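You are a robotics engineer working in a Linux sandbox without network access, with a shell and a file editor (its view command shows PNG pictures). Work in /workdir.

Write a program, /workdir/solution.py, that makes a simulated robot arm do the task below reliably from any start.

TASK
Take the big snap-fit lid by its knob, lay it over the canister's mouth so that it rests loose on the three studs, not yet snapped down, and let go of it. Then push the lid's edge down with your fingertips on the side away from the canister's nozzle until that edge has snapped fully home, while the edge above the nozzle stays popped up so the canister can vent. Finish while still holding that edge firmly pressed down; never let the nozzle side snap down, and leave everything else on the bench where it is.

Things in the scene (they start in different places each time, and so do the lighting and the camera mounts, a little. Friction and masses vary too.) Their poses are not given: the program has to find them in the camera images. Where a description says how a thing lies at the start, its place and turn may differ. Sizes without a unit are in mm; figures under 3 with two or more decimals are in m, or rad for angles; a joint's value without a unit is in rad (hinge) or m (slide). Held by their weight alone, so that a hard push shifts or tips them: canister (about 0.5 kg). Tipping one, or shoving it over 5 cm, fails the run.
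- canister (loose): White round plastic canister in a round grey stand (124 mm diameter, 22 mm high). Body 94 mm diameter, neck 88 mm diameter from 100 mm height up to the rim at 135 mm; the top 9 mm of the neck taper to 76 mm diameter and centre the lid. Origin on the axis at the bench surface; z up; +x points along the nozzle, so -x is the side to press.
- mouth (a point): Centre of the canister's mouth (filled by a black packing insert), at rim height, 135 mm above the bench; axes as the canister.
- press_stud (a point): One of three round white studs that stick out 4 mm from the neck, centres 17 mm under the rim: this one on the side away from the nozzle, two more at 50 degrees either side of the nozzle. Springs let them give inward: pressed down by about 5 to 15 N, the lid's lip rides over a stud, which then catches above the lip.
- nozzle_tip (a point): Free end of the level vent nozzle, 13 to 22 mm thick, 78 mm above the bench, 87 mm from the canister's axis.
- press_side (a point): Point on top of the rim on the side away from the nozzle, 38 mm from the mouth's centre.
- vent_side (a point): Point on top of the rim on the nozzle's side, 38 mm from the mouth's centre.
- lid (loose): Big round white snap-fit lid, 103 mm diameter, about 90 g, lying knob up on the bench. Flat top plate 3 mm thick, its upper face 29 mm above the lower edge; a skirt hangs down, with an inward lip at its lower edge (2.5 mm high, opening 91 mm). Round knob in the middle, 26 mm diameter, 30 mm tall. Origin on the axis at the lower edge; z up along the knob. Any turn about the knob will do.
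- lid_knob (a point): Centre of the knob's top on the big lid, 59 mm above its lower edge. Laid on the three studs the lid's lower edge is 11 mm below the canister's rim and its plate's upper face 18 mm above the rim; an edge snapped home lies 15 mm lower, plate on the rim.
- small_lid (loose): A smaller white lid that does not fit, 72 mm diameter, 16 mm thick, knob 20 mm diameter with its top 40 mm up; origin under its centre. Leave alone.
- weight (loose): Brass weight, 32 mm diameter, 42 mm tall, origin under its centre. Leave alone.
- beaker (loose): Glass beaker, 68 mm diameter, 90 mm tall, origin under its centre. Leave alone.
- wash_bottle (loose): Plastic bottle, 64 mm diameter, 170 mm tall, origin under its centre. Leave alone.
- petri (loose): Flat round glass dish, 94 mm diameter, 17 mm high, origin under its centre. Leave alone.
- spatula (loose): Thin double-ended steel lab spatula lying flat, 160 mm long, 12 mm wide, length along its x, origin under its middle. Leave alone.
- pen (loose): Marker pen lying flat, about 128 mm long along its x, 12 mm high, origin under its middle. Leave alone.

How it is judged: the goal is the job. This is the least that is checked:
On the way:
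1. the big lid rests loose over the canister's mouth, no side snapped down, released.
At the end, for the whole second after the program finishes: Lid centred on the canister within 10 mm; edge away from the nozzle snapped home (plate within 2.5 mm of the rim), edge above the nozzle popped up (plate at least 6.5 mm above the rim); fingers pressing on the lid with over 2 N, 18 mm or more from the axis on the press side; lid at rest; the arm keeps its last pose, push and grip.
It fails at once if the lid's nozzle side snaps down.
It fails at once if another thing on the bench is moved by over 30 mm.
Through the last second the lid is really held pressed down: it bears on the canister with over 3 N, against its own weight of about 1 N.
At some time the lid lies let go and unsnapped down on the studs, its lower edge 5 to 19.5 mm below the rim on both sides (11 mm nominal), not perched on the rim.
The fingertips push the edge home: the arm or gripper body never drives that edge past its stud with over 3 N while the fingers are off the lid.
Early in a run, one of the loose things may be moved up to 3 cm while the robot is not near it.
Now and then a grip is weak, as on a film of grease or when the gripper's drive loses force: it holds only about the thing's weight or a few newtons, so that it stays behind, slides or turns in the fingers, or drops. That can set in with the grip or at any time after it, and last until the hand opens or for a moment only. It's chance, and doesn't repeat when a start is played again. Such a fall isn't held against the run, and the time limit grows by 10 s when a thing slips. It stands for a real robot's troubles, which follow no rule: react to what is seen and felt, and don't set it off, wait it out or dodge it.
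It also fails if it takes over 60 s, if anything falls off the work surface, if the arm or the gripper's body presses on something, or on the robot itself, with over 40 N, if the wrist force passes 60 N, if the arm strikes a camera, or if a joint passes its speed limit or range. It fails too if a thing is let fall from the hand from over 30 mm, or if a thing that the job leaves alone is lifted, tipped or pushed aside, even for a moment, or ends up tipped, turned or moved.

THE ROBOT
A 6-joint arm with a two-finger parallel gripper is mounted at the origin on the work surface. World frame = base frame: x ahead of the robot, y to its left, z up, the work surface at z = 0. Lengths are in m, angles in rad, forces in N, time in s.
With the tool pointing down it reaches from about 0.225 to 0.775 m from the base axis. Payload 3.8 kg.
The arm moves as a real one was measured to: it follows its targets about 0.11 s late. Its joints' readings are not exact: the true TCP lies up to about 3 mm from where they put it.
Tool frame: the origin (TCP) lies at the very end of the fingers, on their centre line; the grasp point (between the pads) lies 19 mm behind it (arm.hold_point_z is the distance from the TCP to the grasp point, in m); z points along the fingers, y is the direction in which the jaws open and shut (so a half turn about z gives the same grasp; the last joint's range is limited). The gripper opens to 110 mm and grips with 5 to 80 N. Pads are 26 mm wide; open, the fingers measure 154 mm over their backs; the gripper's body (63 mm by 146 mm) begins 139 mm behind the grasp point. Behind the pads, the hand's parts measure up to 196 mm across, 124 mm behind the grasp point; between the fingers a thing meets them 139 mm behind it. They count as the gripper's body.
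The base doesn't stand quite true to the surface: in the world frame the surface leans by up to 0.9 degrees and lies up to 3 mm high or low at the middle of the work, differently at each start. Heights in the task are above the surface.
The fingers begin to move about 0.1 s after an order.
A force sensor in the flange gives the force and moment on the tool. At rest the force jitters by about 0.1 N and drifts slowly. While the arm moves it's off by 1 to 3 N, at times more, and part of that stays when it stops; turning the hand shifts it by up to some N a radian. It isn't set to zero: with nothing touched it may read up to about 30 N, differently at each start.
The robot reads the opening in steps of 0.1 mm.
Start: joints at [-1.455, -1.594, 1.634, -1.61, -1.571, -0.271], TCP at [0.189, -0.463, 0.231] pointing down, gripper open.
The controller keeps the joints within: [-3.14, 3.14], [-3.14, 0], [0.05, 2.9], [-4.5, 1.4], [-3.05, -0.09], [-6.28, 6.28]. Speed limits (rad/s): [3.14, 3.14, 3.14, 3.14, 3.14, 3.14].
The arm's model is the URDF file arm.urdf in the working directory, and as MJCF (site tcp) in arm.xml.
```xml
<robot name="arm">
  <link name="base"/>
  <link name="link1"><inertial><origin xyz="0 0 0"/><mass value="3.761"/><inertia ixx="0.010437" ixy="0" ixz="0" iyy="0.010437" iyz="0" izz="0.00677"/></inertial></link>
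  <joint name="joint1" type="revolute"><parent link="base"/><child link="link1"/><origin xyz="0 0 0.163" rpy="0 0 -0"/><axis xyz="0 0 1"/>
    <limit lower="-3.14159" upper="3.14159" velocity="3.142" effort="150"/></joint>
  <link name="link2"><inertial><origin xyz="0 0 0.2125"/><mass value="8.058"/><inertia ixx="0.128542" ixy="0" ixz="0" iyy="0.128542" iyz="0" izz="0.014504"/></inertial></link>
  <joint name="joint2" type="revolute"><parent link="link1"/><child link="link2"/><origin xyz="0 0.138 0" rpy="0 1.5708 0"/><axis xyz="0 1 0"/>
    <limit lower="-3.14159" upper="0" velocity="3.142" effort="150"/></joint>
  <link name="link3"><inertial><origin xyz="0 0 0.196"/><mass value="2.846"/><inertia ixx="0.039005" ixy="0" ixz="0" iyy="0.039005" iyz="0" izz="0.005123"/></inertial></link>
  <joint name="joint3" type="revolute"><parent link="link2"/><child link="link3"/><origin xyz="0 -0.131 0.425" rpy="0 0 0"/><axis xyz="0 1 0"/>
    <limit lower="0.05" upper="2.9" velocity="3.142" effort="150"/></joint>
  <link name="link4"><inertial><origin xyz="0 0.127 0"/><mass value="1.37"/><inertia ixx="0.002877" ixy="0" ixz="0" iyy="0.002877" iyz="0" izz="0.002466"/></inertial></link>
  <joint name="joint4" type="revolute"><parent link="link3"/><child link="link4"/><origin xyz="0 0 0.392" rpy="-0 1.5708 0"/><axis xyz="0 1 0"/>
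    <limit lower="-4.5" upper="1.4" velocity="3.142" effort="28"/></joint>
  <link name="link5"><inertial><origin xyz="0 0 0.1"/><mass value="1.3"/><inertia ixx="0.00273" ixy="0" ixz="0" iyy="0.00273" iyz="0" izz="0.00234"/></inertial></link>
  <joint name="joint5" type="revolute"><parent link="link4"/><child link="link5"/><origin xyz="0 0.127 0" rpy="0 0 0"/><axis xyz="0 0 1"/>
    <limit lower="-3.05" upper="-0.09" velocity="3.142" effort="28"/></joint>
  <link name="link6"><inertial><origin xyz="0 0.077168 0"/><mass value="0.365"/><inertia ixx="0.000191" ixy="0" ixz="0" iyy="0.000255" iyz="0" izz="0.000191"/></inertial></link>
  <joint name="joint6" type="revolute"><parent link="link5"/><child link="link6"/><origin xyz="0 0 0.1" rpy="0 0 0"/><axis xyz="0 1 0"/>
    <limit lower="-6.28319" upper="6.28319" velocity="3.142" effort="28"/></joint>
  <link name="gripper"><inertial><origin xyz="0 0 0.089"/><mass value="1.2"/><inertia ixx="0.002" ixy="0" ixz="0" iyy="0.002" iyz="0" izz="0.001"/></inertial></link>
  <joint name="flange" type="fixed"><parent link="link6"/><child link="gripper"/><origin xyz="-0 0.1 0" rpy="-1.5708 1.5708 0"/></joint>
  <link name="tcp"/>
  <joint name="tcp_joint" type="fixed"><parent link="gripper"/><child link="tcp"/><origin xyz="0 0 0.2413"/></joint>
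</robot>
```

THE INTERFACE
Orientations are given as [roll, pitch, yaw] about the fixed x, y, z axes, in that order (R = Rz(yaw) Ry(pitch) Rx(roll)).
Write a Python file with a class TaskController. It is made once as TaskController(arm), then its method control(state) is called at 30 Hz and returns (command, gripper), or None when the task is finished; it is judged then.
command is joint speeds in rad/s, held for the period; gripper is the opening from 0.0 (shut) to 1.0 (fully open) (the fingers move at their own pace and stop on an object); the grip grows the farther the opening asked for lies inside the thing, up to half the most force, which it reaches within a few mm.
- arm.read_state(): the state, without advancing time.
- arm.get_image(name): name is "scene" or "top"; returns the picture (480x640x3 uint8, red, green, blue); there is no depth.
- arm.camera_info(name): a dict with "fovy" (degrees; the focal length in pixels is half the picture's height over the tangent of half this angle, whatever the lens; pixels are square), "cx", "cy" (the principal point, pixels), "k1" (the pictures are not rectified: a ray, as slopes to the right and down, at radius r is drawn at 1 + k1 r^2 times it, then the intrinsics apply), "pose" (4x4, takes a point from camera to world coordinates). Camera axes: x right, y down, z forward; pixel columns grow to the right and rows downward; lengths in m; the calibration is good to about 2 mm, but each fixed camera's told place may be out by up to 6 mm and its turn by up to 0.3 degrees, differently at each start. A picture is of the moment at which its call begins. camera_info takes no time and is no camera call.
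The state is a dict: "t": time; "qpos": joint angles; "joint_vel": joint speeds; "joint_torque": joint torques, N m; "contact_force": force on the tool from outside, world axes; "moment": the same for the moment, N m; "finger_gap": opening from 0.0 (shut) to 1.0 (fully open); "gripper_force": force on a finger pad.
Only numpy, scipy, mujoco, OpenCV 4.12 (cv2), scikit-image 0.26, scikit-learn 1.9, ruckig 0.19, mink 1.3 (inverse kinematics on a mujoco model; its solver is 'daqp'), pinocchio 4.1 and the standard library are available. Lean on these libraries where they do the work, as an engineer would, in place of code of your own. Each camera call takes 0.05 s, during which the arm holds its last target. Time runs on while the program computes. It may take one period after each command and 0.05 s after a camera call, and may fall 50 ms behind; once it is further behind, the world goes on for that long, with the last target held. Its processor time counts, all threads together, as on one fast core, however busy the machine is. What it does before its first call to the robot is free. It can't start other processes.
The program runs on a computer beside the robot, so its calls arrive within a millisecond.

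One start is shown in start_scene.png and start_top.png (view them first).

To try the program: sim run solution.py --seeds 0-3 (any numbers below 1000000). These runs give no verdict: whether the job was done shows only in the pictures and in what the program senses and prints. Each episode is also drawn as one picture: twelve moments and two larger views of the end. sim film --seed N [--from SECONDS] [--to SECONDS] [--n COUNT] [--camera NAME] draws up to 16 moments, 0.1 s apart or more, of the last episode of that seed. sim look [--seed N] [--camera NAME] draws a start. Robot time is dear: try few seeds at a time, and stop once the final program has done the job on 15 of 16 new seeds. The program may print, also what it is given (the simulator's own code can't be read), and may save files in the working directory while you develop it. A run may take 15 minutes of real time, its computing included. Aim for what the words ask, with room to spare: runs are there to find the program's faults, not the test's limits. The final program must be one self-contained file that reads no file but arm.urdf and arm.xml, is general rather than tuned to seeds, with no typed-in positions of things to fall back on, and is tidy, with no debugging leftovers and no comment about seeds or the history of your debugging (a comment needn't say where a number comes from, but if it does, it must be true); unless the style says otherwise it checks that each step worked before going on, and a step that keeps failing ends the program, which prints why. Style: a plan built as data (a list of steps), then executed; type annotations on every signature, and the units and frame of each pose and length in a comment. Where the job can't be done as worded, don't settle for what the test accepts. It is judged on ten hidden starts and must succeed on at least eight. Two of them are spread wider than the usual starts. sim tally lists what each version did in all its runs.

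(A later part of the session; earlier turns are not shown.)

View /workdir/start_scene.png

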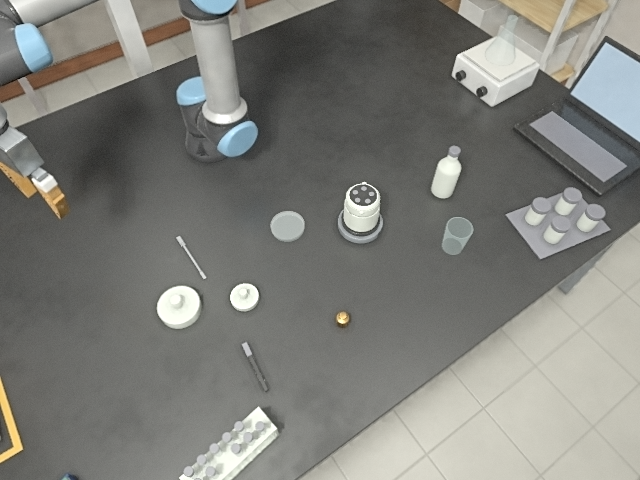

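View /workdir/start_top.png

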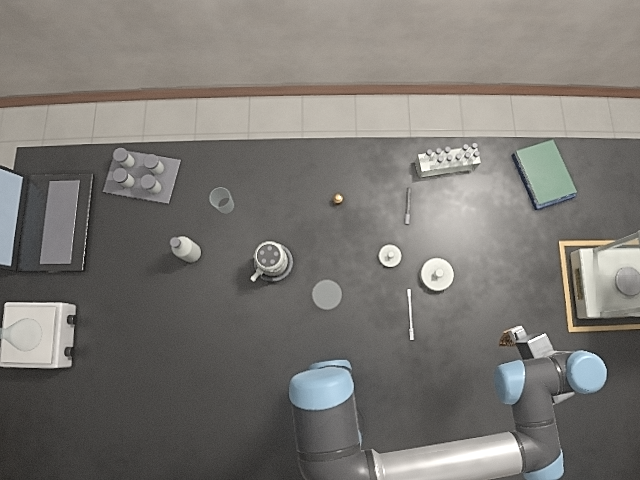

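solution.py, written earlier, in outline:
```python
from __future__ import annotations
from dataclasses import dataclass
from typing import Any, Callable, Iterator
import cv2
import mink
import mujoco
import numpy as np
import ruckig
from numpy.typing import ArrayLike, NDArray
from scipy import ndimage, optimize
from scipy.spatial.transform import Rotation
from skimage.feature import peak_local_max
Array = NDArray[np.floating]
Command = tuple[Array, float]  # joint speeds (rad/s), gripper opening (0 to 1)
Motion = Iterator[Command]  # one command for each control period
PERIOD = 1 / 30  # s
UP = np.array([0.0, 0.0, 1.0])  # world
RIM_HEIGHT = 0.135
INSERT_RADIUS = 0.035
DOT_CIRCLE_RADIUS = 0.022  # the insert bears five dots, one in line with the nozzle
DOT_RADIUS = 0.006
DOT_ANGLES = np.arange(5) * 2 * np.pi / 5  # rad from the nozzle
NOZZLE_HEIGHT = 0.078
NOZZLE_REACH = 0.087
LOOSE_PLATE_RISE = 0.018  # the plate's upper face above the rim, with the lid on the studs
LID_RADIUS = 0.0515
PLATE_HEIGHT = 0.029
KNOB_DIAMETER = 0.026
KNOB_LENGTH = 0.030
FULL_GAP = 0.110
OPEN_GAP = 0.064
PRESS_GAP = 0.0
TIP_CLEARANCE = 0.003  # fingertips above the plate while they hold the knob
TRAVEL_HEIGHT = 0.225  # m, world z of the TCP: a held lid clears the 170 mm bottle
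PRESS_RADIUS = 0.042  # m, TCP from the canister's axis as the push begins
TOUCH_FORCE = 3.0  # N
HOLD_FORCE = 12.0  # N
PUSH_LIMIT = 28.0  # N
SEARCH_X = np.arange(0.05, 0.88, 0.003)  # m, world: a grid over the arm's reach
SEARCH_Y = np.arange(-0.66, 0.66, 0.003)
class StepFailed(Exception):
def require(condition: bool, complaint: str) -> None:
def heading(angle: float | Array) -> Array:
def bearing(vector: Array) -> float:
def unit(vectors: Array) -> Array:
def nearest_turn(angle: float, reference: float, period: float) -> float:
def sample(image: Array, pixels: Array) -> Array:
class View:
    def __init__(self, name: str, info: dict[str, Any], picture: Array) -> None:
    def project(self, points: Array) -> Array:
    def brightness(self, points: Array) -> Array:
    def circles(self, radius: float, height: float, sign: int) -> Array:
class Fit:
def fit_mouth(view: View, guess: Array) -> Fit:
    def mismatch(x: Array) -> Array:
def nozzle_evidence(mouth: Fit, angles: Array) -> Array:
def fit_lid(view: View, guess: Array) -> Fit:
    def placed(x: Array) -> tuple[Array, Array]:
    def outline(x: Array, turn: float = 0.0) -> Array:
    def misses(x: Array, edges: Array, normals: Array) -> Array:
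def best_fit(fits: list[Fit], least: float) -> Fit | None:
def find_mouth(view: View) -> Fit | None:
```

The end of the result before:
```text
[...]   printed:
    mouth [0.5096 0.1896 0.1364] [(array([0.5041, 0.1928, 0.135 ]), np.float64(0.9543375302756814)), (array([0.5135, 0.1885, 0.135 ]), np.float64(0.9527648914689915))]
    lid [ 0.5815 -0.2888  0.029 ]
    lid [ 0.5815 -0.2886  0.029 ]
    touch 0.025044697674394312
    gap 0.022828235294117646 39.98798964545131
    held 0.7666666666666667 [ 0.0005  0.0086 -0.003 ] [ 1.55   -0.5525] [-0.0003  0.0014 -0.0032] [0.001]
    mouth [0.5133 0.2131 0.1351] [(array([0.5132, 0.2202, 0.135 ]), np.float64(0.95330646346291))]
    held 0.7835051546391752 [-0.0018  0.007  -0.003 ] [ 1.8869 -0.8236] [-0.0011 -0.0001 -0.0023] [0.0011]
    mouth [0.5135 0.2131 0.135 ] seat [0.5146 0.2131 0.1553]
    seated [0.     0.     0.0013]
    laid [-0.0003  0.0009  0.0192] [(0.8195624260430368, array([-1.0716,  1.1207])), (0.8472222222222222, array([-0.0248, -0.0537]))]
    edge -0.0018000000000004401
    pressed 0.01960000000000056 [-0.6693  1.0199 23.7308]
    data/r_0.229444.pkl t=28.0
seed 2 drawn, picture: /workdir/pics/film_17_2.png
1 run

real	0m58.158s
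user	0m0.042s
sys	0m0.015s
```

View /workdir/pics/film_17_2.png

```bash
cd /workdir; python3 -c "import matplotlib; print(matplotlib.__version__)"; cat > show.py <<'E'
import sys,pickle
from solution import *
np.set_printoptions(precision=2,suppress=True,linewidth=200)
d=pickle.load(open(sys.argv[1],'rb'))
t=[]
for s in d['shots'][2:]:
    v=View(s['name'],s['info'],s['img'].astype(np.float32)); p=v.project(s['pose'][:3])
    t.append(cv2.resize(cv2.getRectSubPix(s['img'],(130,130),(round(p[0])-.5,round(p[1])-.5)),None,fx=4,fy=4,interpolation=cv2.INTER_CUBIC))
while len(t)%3: t.append(t[0]*0)
cv2.imwrite('v.png',np.vstack([np.hstack(t[i:i+3]) for i in range(0,len(t),3)])[...,::-1])
E
cat > tr.py <<'E'
import sys,pickle,mujoco,numpy as np
np.set_printoptions(precision=2,suppress=True,linewidth=200,floatmode='fixed',sign=' ')
d=pickle.load(open(sys.argv[1],'rb')); m=mujoco.MjModel.from_xml_path('arm.xml'); D=mujoco.MjData(m)
a,b,k=float(sys.argv[2]),float(sys.argv[3]),int(sys.argv[4])
for s in [s for s in d['log'] if a<=s['t']<=b][::k]:
    D.qpos[:]=s['qpos']; mujoco.mj_kinematics(m,D)
    print('%.2f z=%.1f'%(s['t'],s['pose'][2]*1000),(D.site_xpos[0]-s['pose'][:3])*1000,s['contact_force']-s['zero'],'%.1f %.0f'%(s['finger_gap']*110,s['gripper_force']),s['moment'])
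E
python3 show.py data/r_0.229444.pkl; python3 tr.py data/r_0.229444.pkl 3 16 4;  python3 tr.py data/r_0.229444.pkl 21 28 3
```

View /workdir/v.png

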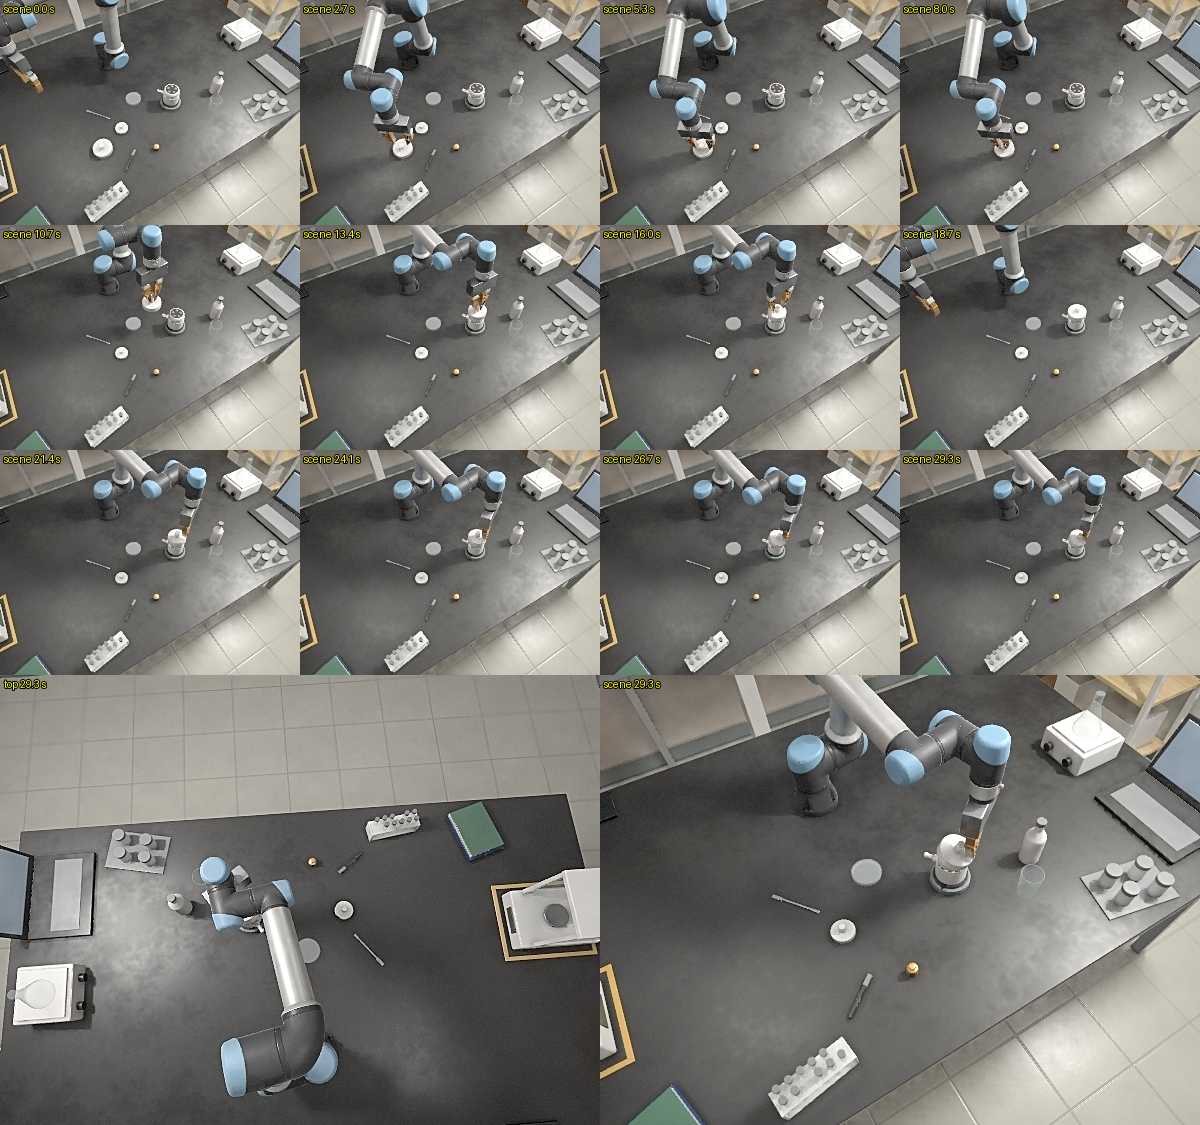

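```text
3.11 z=89.0 [-0.00 -0.01  0.05] [ 0.50  0.94  0.69] 64.0 0 [-0.06  0.06 -0.01]
3.24 z=83.7 [ 0.08 -0.11  4.46] [ 0.57  0.75  1.19] 64.0 0 [-0.07  0.07 -0.01]
3.38 z=75.1 [ 0.08 -0.11  6.32] [ 0.48  0.99  0.93] 64.0 0 [-0.07  0.06 -0.02]
3.51 z=74.0 [-0.11  0.05  1.03] [ 0.55  0.93  0.08] 64.0 0 [-0.06  0.07 -0.01]
3.64 z=68.0 [ 0.06 -0.05  5.18] [ 0.38  0.85  1.60] 64.0 0 [-0.05  0.06 -0.01]
3.77 z=51.8 [ 0.23 -0.17 12.38] [-0.20  1.65  1.37] 64.0 0 [-0.07  0.06 -0.01]
3.91 z=41.6 [-0.04  0.03  7.42] [ 0.32  1.62 -0.04] 64.0 0 [-0.07  0.05  0.00]
4.04 z=41.0 [-0.18  0.12  0.77] [ 0.76  0.84 -0.42] 64.0 0 [-0.05  0.07 -0.00]
4.17 z=41.0 [-0.05  0.03  0.01] [ 0.53  0.89  0.43] 64.0 0 [-0.06  0.06 -0.01]
4.31 z=41.0 [-0.00  0.01 -0.00] [ 0.56  0.91  0.46] 64.0 0 [-0.06  0.06 -0.01]
4.44 z=40.6 [-0.00 -0.00  0.40] [ 0.02  0.04 -0.27] 64.0 0 [-0.06  0.07 -0.01]
4.58 z=39.0 [ 0.02 -0.02  1.20] [ 0.07  0.63  0.49] 64.0 0 [-0.06  0.07 -0.01]
4.71 z=37.4 [ 0.00  0.00  1.25] [-0.12 -0.09  0.30] 64.0 0 [-0.05  0.07 -0.01]
4.84 z=35.8 [ 0.00  0.00  1.25] [ 0.17  0.57 -0.14] 64.0 0 [-0.06  0.07 -0.01]
4.97 z=34.2 [-0.00  0.00  1.25] [-0.29 -0.03 -0.41] 64.0 0 [-0.06  0.06 -0.01]
5.11 z=32.6 [ 0.00  0.00  1.25] [ 0.06 -0.12 -0.57] 64.0 0 [-0.06  0.06 -0.01]
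5.24 z=31.0 [-0.00  0.00  1.25] [-0.37  0.22 -0.37] 64.0 0 [-0.06  0.06 -0.00]
5.38 z=29.4 [ 0.00  0.00  1.26] [-0.55  0.63 -0.14] 64.0 0 [-0.05  0.06 -0.00]
5.51 z=27.8 [ 0.00  0.00  1.25] [-0.96  0.17  0.02] 64.0 0 [-0.07  0.06 -0.00]
5.64 z=26.2 [ 0.00  0.00  1.26] [-0.39  0.56  0.06] 64.0 0 [-0.06  0.06 -0.00]
5.78 z=24.6 [-0.00  0.00  1.25] [-0.35 -0.11  0.09] 64.0 0 [-0.06  0.06 -0.00]
5.91 z=23.0 [ 0.10 -0.05  1.40] [-1.16  0.75  4.79] 64.0 2 [ 0.22  0.27  0.03]
6.04 z=23.0 [ 0.31 -0.20  0.92] [-2.74  1.99 10.68] 64.0 5 [ 0.63  0.80  0.03]
6.17 z=23.0 [ 0.38 -0.24  0.93] [-3.04  1.93 11.04] 64.0 5 [ 0.63  0.79  0.03]
6.31 z=23.0 [ 0.38 -0.24  0.93] [-3.23  2.08 10.62] 64.0 5 [ 0.63  0.79  0.03]
6.44 z=23.4 [ 0.36 -0.23  0.61] [-2.69  1.74  9.65] 64.0 5 [ 0.54  0.66  0.03]
6.58 z=23.8 [ 0.32 -0.20  0.41] [-1.69  0.80  6.42] 64.0 3 [ 0.32  0.38  0.02]
6.71 z=24.2 [ 0.27 -0.17  0.21] [-0.81  0.42  4.20] 64.0 2 [ 0.13  0.13  0.02]
6.84 z=24.6 [ 0.20 -0.14  0.05] [-0.37  0.42  2.47] 64.0 1 [-0.01  0.00  0.00]
6.97 z=25.0 [ 0.14 -0.10 -0.10] [-0.16  0.02  0.89] 64.0 1 [-0.10 -0.07 -0.01]
7.11 z=27.0 [-0.01  0.01 -1.70] [-0.36  0.29 -0.35] 64.0 0 [-0.06  0.06  0.01]
7.24 z=28.0 [ 0.02 -0.01 -0.65] [-0.65  0.08  0.00] 64.0 0 [-0.07  0.06  0.01]
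7.38 z=28.0 [ 0.05 -0.03 -0.01] [-0.80  0.43 -0.51] 49.8 0 [-0.07  0.06  0.00]
7.51 z=28.0 [ 0.04  0.01  0.02] [-0.62  0.45 -0.66] 22.8 40 [-0.01 -0.02  0.00]
7.64 z=28.0 [ 0.03  0.02  0.01] [-0.42  0.52 -0.53] 22.8 40 [-0.01 -0.02  0.00]
7.91 z=28.4 [ 0.03  0.02 -0.37] [-0.62  0.66 -0.76] 22.8 40 [-0.03 -0.03  0.00]
8.04 z=38.1 [-0.23  0.18 -8.19] [-0.41  0.81 -2.82] 22.8 40 [-0.07  0.06 -0.01]
8.18 z=65.4 [ -0.37   0.26 -21.62] [-0.47 -0.12 -3.56] 22.8 40 [-0.08  0.07 -0.01]
8.31 z=108.3 [ -0.19   0.13 -33.57] [-0.44  0.85 -4.02] 22.8 40 [-0.07  0.07 -0.01]
8.44 z=154.9 [  0.21  -0.16 -36.43] [ 0.69 -0.77 -2.30] 22.8 40 [-0.07  0.06 -0.01]
8.57 z=195.1 [  0.42  -0.32 -31.04] [ 0.12 -0.38 -2.15] 22.8 40 [-0.06  0.07 -0.01]
8.71 z=218.5 [  0.43  -0.32 -18.12] [ 0.02  0.00 -1.32] 22.8 40 [-0.07  0.08  0.00]
8.84 z=224.9 [ 0.29 -0.21 -5.13] [-0.56  0.12  0.35] 22.8 40 [-0.06  0.07 -0.00]
8.97 z=225.0 [ 0.22 -0.65 -0.44] [ 0.18  0.07 -1.62] 22.8 40 [-0.08  0.06 -0.00]
9.11 z=225.0 [  2.71 -12.51  -0.31] [-0.05 -1.74 -1.70] 22.8 40 [-0.40 -0.01 -0.00]
9.24 z=225.0 [  6.93 -33.20  -0.42] [ 0.74 -1.94 -2.46] 22.8 40 [-0.52 -0.02 -0.02]
9.38 z=225.0 [  7.62 -49.61  -0.21] [-0.11 -1.80 -1.06] 22.8 40 [-0.41  0.06 -0.01]
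9.51 z=225.0 [ 11.01 -61.22  -0.02] [-0.56 -2.41 -2.51] 22.8 40 [-0.29 -0.05 -0.00]
9.64 z=225.0 [ 19.26 -59.64   0.06] [ 1.94 -0.64 -1.85] 22.8 40 [ 0.02 -0.16  0.00]
9.78 z=225.0 [ 25.83 -43.97   0.14] [ 0.09  2.14 -2.00] 22.8 40 [ 0.30 -0.11  0.01]
9.91 z=225.0 [ 26.60 -25.05   0.19] [-0.52  2.55 -1.51] 22.8 40 [ 0.31  0.02  0.00]
10.04 z=225.0 [ 16.54 -10.43   0.22] [-2.42  3.75 -0.99] 22.8 40 [ 0.18  0.30  0.01]
10.18 z=225.0 [ 3.59 -1.85  0.21] [-2.17  2.66 -1.51] 22.8 40 [ 0.04  0.27  0.01]
10.31 z=225.0 [ 0.28 -0.09  0.08] [-0.81  1.63 -1.83] 22.8 40 [-0.08  0.05  0.00]
10.44 z=225.0 [-0.03  0.01 -0.05] [-0.48  1.55 -1.66] 22.8 40 [-0.10  0.01  0.00]
10.98 z=225.0 [-0.36 -0.39 -0.08] [-0.78  1.55 -1.80] 22.8 40 [-0.12  0.02  0.01]
11.12 z=225.0 [-6.16 -8.45 -0.08] [-2.61  0.59 -1.37] 22.8 40 [-0.33  0.18  0.01]
11.25 z=225.0 [-16.24 -19.92   0.17] [-3.24  0.35 -1.80] 22.8 40 [-0.33  0.24  0.02]
11.38 z=225.0 [-21.43 -25.23   0.40] [-1.68 -0.08 -2.12] 22.8 40 [-0.18  0.06  0.02]
11.52 z=225.0 [-14.51 -24.49   0.22] [ 0.29  1.88 -2.41] 22.8 40 [-0.06 -0.20  0.01]
11.65 z=225.0 [ -5.10 -11.95  -0.17] [-0.06  2.75 -1.72] 22.8 40 [ 0.23 -0.19  0.02]
11.78 z=225.0 [-0.76 -1.51 -0.19] [-0.38  2.32 -0.99] 22.8 40 [ 0.07 -0.05  0.01]
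11.92 z=218.9 [-0.04 -0.07  5.00] [-1.03  1.75 -0.14] 22.8 40 [-0.08 -0.01  0.00]
12.05 z=198.9 [  0.24   0.04  15.33] [-0.72  1.60 -0.13] 22.8 40 [-0.11  0.01  0.00]
12.18 z=179.0 [  0.08   0.02  14.82] [-0.22  2.09 -1.54] 22.8 40 [-0.10 -0.01  0.01]
12.32 z=173.3 [-0.28 -0.04  4.33] [-0.95  1.56 -2.57] 22.8 40 [-0.10  0.01  0.01]
12.45 z=173.3 [-0.19 -0.03  0.22] [-0.93  1.66 -1.67] 22.8 40 [-0.09  0.00  0.01]
12.58 z=173.3 [-0.09 -0.02 -0.09] [-1.01  1.51 -1.39] 22.8 40 [-0.09  0.01  0.01]
12.72 z=173.3 [-0.07 -0.01 -0.11] [-1.06  1.71 -1.25] 22.8 40 [-0.10  0.01  0.00]
12.85 z=172.1 [-0.03 -0.00  0.89] [-0.12  0.07  0.54] 22.8 40 [-0.09  0.00  0.01]
12.98 z=170.5 [-0.06 -0.01  1.13] [ 0.08 -0.28 -0.29] 22.8 40 [-0.10  0.00  0.01]
13.12 z=168.9 [-0.06 -0.01  1.15] [ 0.12  0.07 -0.07] 22.8 40 [-0.09 -0.00  0.01]
13.25 z=167.3 [-0.07 -0.01  1.15] [-0.30  0.33  0.51] 22.8 40 [-0.10  0.00  0.01]
13.38 z=165.7 [-0.07 -0.01  1.14] [-0.12 -0.27  0.02] 22.8 40 [-0.10 -0.00  0.01]
13.52 z=164.1 [-0.06 -0.01  1.15] [-0.19 -0.04  0.08] 22.8 40 [-0.09  0.00  0.01]
13.65 z=162.5 [-0.06 -0.01  1.15] [ 0.27  0.24  0.17] 22.8 40 [-0.10  0.01 -0.00]
13.78 z=160.9 [-0.07 -0.01  1.15] [ 0.46  0.09 -0.34] 22.8 40 [-0.11  0.01 -0.00]
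13.92 z=159.3 [-0.07 -0.01  1.15] [ 0.59  0.23 -0.17] 22.8 40 [-0.10  0.00  0.01]
14.05 z=157.7 [ 0.01 -0.06  1.20] [ 0.85 -0.21  0.85] 22.8 40 [-0.31 -0.15  0.00]
14.18 z=156.1 [ 0.06 -0.12  1.22] [ 1.04 -0.53  0.14] 22.8 40 [-0.37 -0.24  0.01]
14.32 z=154.9 [ 0.17 -0.09  1.02] [ 0.22 -0.01  4.97] 22.8 40 [-0.48 -0.00 -0.00]
14.45 z=154.9 [ 0.33 -0.13  0.54] [ 0.15 -0.64  6.43] 22.8 40 [-0.60 -0.01 -0.02]
14.58 z=154.9 [ 0.35 -0.14  0.52] [-0.04 -0.69  6.33] 22.8 40 [-0.61  0.01 -0.01]
14.72 z=155.0 [ 0.35 -0.13  0.41] [ 0.31 -0.70  6.37] 22.8 40 [-0.61  0.01 -0.02]
14.85 z=155.4 [ 0.32 -0.14  0.13] [ 0.47 -0.72  4.47] 22.8 40 [-0.58 -0.20 -0.00]
14.98 z=155.8 [ 0.27 -0.18 -0.04] [ 0.92 -0.91  2.68] 22.8 40 [-0.61 -0.37 -0.00]
15.12 z=156.2 [ 0.21 -0.21 -0.16] [ 0.73 -0.72  1.63] 22.8 40 [-0.58 -0.37  0.01]
15.25 z=156.6 [ 0.14 -0.15 -0.24] [ 0.71 -0.34  0.78] 22.8 40 [-0.40 -0.26  0.01]
15.43 z=156.6 [ 0.05 -0.09 -0.03] [-0.07  0.51  1.03] 27.6 0 [-0.07  0.02  0.01]
15.57 z=156.6 [ 0.00 -0.00 -0.00] [ 0.00  0.89  1.15] 60.2 0 [-0.10  0.00  0.01]
15.70 z=156.6 [-0.00 -0.00  0.00] [ 0.10  0.45  1.17] 63.7 0 [-0.10  0.00  0.00]
15.83 z=159.8 [-0.07 -0.01 -2.87] [ 0.09  0.55  0.80] 64.0 0 [-0.10 -0.00  0.01]
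15.97 z=177.8 [ -0.27  -0.05 -14.25] [ 0.55 -0.40 -0.57] 64.0 0 [-0.11  0.01  0.01]
21.02 z=214.9 [ 0.07 -0.01  7.97] [-0.75  1.46  2.33] 0.5 0 [-0.09 -0.04  0.00]
21.12 z=197.6 [  0.31   0.07  16.52] [-1.47  0.79  2.91] 0.5 0 [-0.10 -0.05  0.01]
21.22 z=178.7 [  0.29   0.06  19.23] [-1.92  1.98  1.58] 0.5 0 [-0.10 -0.05  0.01]
21.32 z=165.9 [  0.05   0.01  14.12] [-1.37  1.60  0.62] 0.5 0 [-0.11 -0.06  0.00]
21.42 z=162.2 [-0.22 -0.05  5.32] [-0.86  1.23 -0.42] 0.5 0 [-0.10 -0.05  0.00]
21.52 z=162.1 [-0.16 -0.03  0.88] [-1.14  0.65  0.65] 0.5 0 [-0.09 -0.06  0.02]
21.62 z=162.1 [-0.06 -0.01  0.08] [-1.17  0.94  1.25] 0.5 0 [-0.09 -0.04  0.01]
21.72 z=162.1 [-0.02  0.00  0.01] [-1.11  0.46  1.66] 0.5 0 [-0.09 -0.06  0.02]
21.82 z=162.1 [-0.00 -0.00  0.00] [-1.03  0.93  1.38] 0.5 0 [-0.10 -0.04  0.01]
21.92 z=161.7 [ 0.00 -0.00  0.41] [ 0.26 -0.09 -0.10] 0.5 0 [-0.09 -0.05  0.01]
22.02 z=160.5 [ 0.03  0.01  1.13] [ 0.21 -0.55 -0.14] 0.5 0 [-0.10 -0.05  0.01]
22.12 z=159.3 [ 0.01 -0.00  1.24] [ 0.25 -0.04 -0.07] 0.5 0 [-0.10 -0.05  0.00]
22.22 z=158.1 [ 0.00 -0.00  1.25] [ 0.45  0.37 -0.10] 0.5 0 [-0.09 -0.04  0.01]
22.32 z=156.9 [ 0.00 -0.00  1.25] [ 0.07  0.25 -0.28] 0.5 0 [-0.09 -0.05  0.01]
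22.42 z=155.7 [ 0.00 -0.00  1.25] [ 0.21 -0.11 -0.20] 0.5 0 [-0.09 -0.04  0.01]
22.52 z=154.5 [ 0.00 -0.00  1.25] [ 0.09 -0.25 -0.52] 0.5 0 [-0.11 -0.05  0.02]
22.62 z=153.3 [ 0.00 -0.00  1.26] [ 0.02 -0.52 -0.41] 0.5 0 [-0.10 -0.05  0.01]
22.72 z=152.1 [-0.00  0.00  1.25] [ 0.12  0.10 -0.44] 0.5 0 [-0.09 -0.05  0.02]
22.82 z=150.9 [ 0.14  0.07  1.42] [ 0.36  0.48  3.19] 0.5 2 [ 0.08 -0.15  0.01]
22.92 z=150.9 [ 0.32  0.16  0.73] [ 0.69  1.17  4.38] 0.5 2 [ 0.24 -0.29  0.01]
23.02 z=150.9 [ 0.37  0.20  0.56] [ 0.85  1.31  4.62] 0.5 2 [ 0.26 -0.31  0.02]
23.12 z=150.9 [ 0.37  0.20  0.55] [ 0.62  1.04  4.51] 0.5 2 [ 0.26 -0.30  0.01]
23.22 z=150.9 [ 0.38  0.20  0.54] [ 0.76  1.35  4.58] 0.5 2 [ 0.27 -0.31  0.01]
23.32 z=151.2 [ 0.37  0.20  0.29] [ 0.82  1.11  4.31] 0.5 2 [ 0.25 -0.33  0.00]
23.42 z=151.5 [ 0.33  0.17  0.15] [ 0.69  1.11  2.96] 0.5 2 [ 0.23 -0.35  0.01]
23.52 z=151.8 [ 0.27  0.14  0.05] [ 0.69  0.82  2.18] 0.5 1 [ 0.19 -0.36  0.01]
23.62 z=152.1 [ 0.20  0.12 -0.05] [ 0.74  0.61  1.26] 0.5 1 [ 0.12 -0.31  0.01]
23.77 z=152.1 [ 0.06  0.04  0.24] [-0.00  0.58  0.96] 0.5 0 [ 0.06 -0.18  0.02]
23.87 z=151.5 [-0.01 -0.02  0.71] [-0.05  0.19  2.01] 0.5 1 [ 0.02 -0.05  0.01]
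23.97 z=150.9 [ 0.03 -0.02  0.91] [-0.46  0.42  3.21] 0.5 2 [ 0.04 -0.00  0.01]
24.07 z=150.3 [ 0.09  0.02  1.02] [-0.07  0.75  3.64] 0.5 2 [ 0.14 -0.09  0.01]
24.17 z=149.7 [ 0.11  0.05  1.05] [ 0.53  1.11  3.76] 0.5 2 [ 0.20 -0.16  0.01]
24.27 z=149.1 [ 0.15  0.06  1.07] [ 0.78  1.25  3.40] 0.5 2 [ 0.23 -0.28  0.00]
24.37 z=148.5 [ 0.17  0.08  1.07] [ 1.05  1.09  3.52] 0.5 2 [ 0.29 -0.34  0.01]
24.47 z=147.9 [ 0.19  0.09  1.07] [ 1.23  0.95  3.37] 0.5 2 [ 0.31 -0.41  0.01]
24.57 z=147.3 [ 0.20  0.09  1.06] [ 1.44  1.33  3.21] 0.5 2 [ 0.33 -0.47  0.02]
24.67 z=146.7 [ 0.20  0.09  1.04] [ 1.46  0.77  2.74] 0.5 1 [ 0.34 -0.51  0.01]
24.77 z=146.1 [ 0.16  0.07  0.98] [ 1.25  1.12  2.15] 0.5 1 [ 0.30 -0.51  0.02]
24.87 z=145.5 [ 0.11  0.04  0.92] [ 1.02  0.40  1.67] 0.5 1 [ 0.18 -0.42  0.01]
24.97 z=144.9 [-0.05 -0.06  0.77] [-0.00  0.07 -0.17] 0.5 0 [-0.10 -0.05  0.02]
25.07 z=144.3 [-0.16 -0.11  0.64] [-0.35 -0.18 -0.37] 0.5 0 [-0.10 -0.05  0.02]
25.17 z=143.7 [-0.16 -0.11  0.63] [ 0.33 -0.15 -0.50] 0.5 0 [-0.10 -0.05  0.01]
25.27 z=143.1 [-0.16 -0.11  0.62] [ 0.22  0.12 -0.46] 0.5 0 [-0.10 -0.05  0.01]
25.37 z=142.5 [-0.15 -0.11  0.63] [-0.14  0.05 -0.55] 0.5 0 [-0.10 -0.05  0.01]
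25.47 z=141.9 [-0.15 -0.11  0.63] [-0.58  0.19 -0.42] 0.5 0 [-0.10 -0.05  0.01]
25.57 z=141.3 [-0.15 -0.11  0.63] [-0.24  0.17  0.04] 0.5 0 [-0.10 -0.05  0.01]
25.67 z=140.7 [-0.16 -0.11  0.62] [-0.06 -0.02 -0.21] 0.5 0 [-0.10 -0.05  0.02]
25.77 z=140.1 [-0.16 -0.11  0.63] [ 0.00 -0.05 -0.39] 0.5 0 [-0.09 -0.05  0.02]
25.87 z=139.5 [-0.16 -0.11  0.62] [ 0.34 -0.04 -0.35] 0.5 0 [-0.09 -0.05  0.01]
25.97 z=138.9 [-0.15 -0.11  0.64] [-0.33 -0.18  0.25] 0.5 0 [-0.13  0.01  0.01]
26.07 z=138.3 [-0.14 -0.13  0.69] [-0.24 -0.23  1.40] 0.5 1 [-0.20  0.14  0.00]
26.17 z=137.7 [-0.10 -0.13  0.80] [-0.51 -0.95  2.55] 0.5 1 [-0.29  0.28  0.00]
26.27 z=137.1 [ 0.01 -0.11  0.95] [-1.41 -0.89  4.46] 0.5 2 [-0.38  0.41  0.01]
26.37 z=136.5 [ 0.18 -0.05  1.12] [-1.73 -1.16  6.35] 0.5 3 [-0.44  0.52  0.01]
26.47 z=135.9 [ 0.31 -0.02  1.34] [-1.92 -1.07  9.20] 0.5 4 [-0.46  0.60  0.00]
26.57 z=135.3 [ 0.45  0.02  1.59] [-2.20 -1.68 11.42] 0.5 6 [-0.46  0.68  0.02]
26.67 z=134.7 [ 0.62  0.10  1.85] [-2.14 -1.36 14.03] 0.5 7 [-0.35  0.67  0.02]
26.77 z=134.1 [ 0.77  0.15  2.11] [-2.32 -1.07 17.03] 0.5 8 [-0.29  0.73  0.01]
26.87 z=133.5 [ 0.97  0.24  2.39] [-1.28 -0.24 18.84] 0.5 9 [-0.06  0.38  0.00]
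26.97 z=132.9 [ 1.18  0.33  2.67] [-1.42  0.10 21.55] 0.5 11 [ 0.03  0.39  0.02]
27.07 z=132.7 [ 1.34  0.41  2.57] [-1.34  0.66 23.64] 0.5 12 [ 0.16  0.36  0.01]
27.17 z=132.7 [ 1.46  0.47  2.49] [-0.51  0.75 23.75] 0.5 12 [ 0.27  0.15  0.01]
27.27 z=132.7 [ 1.47  0.47  2.48] [-0.80  0.85 23.85] 0.5 12 [ 0.25  0.19  0.01]
27.37 z=132.7 [ 1.47  0.47  2.48] [-0.90  1.09 24.13] 0.5 12 [ 0.24  0.18  0.01]
27.47 z=132.7 [ 1.47  0.47  2.48] [-0.75  0.69 23.98] 0.5 12 [ 0.25  0.18  0.01]
27.57 z=132.7 [ 1.47  0.47  2.48] [-0.82  0.63 23.77] 0.5 12 [ 0.25  0.18  0.02]
27.67 z=132.7 [ 1.47  0.47  2.48] [-0.53  1.01 23.88] 0.5 12 [ 0.26  0.18  0.01]
27.77 z=132.7 [ 1.47  0.47  2.48] [-0.89  0.72 23.68] 0.5 12 [ 0.25  0.18  0.01]
27.87 z=132.7 [ 1.47  0.47  2.48] [-0.58  1.02 23.90] 0.5 12 [ 0.25  0.18  0.01]
27.97 z=132.7 [ 1.47  0.47  2.48] [-0.73  1.09 24.06] 0.5 12 [ 0.25  0.18  0.01]
Traceback (most recent call last):
  File "<string>", line 1, in <module>
    import matplotlib; print(matplotlib.__version__)
    ^^^^^^^^^^^^^^^^^
ModuleNotFoundError: No module named 'matplotlib'
```

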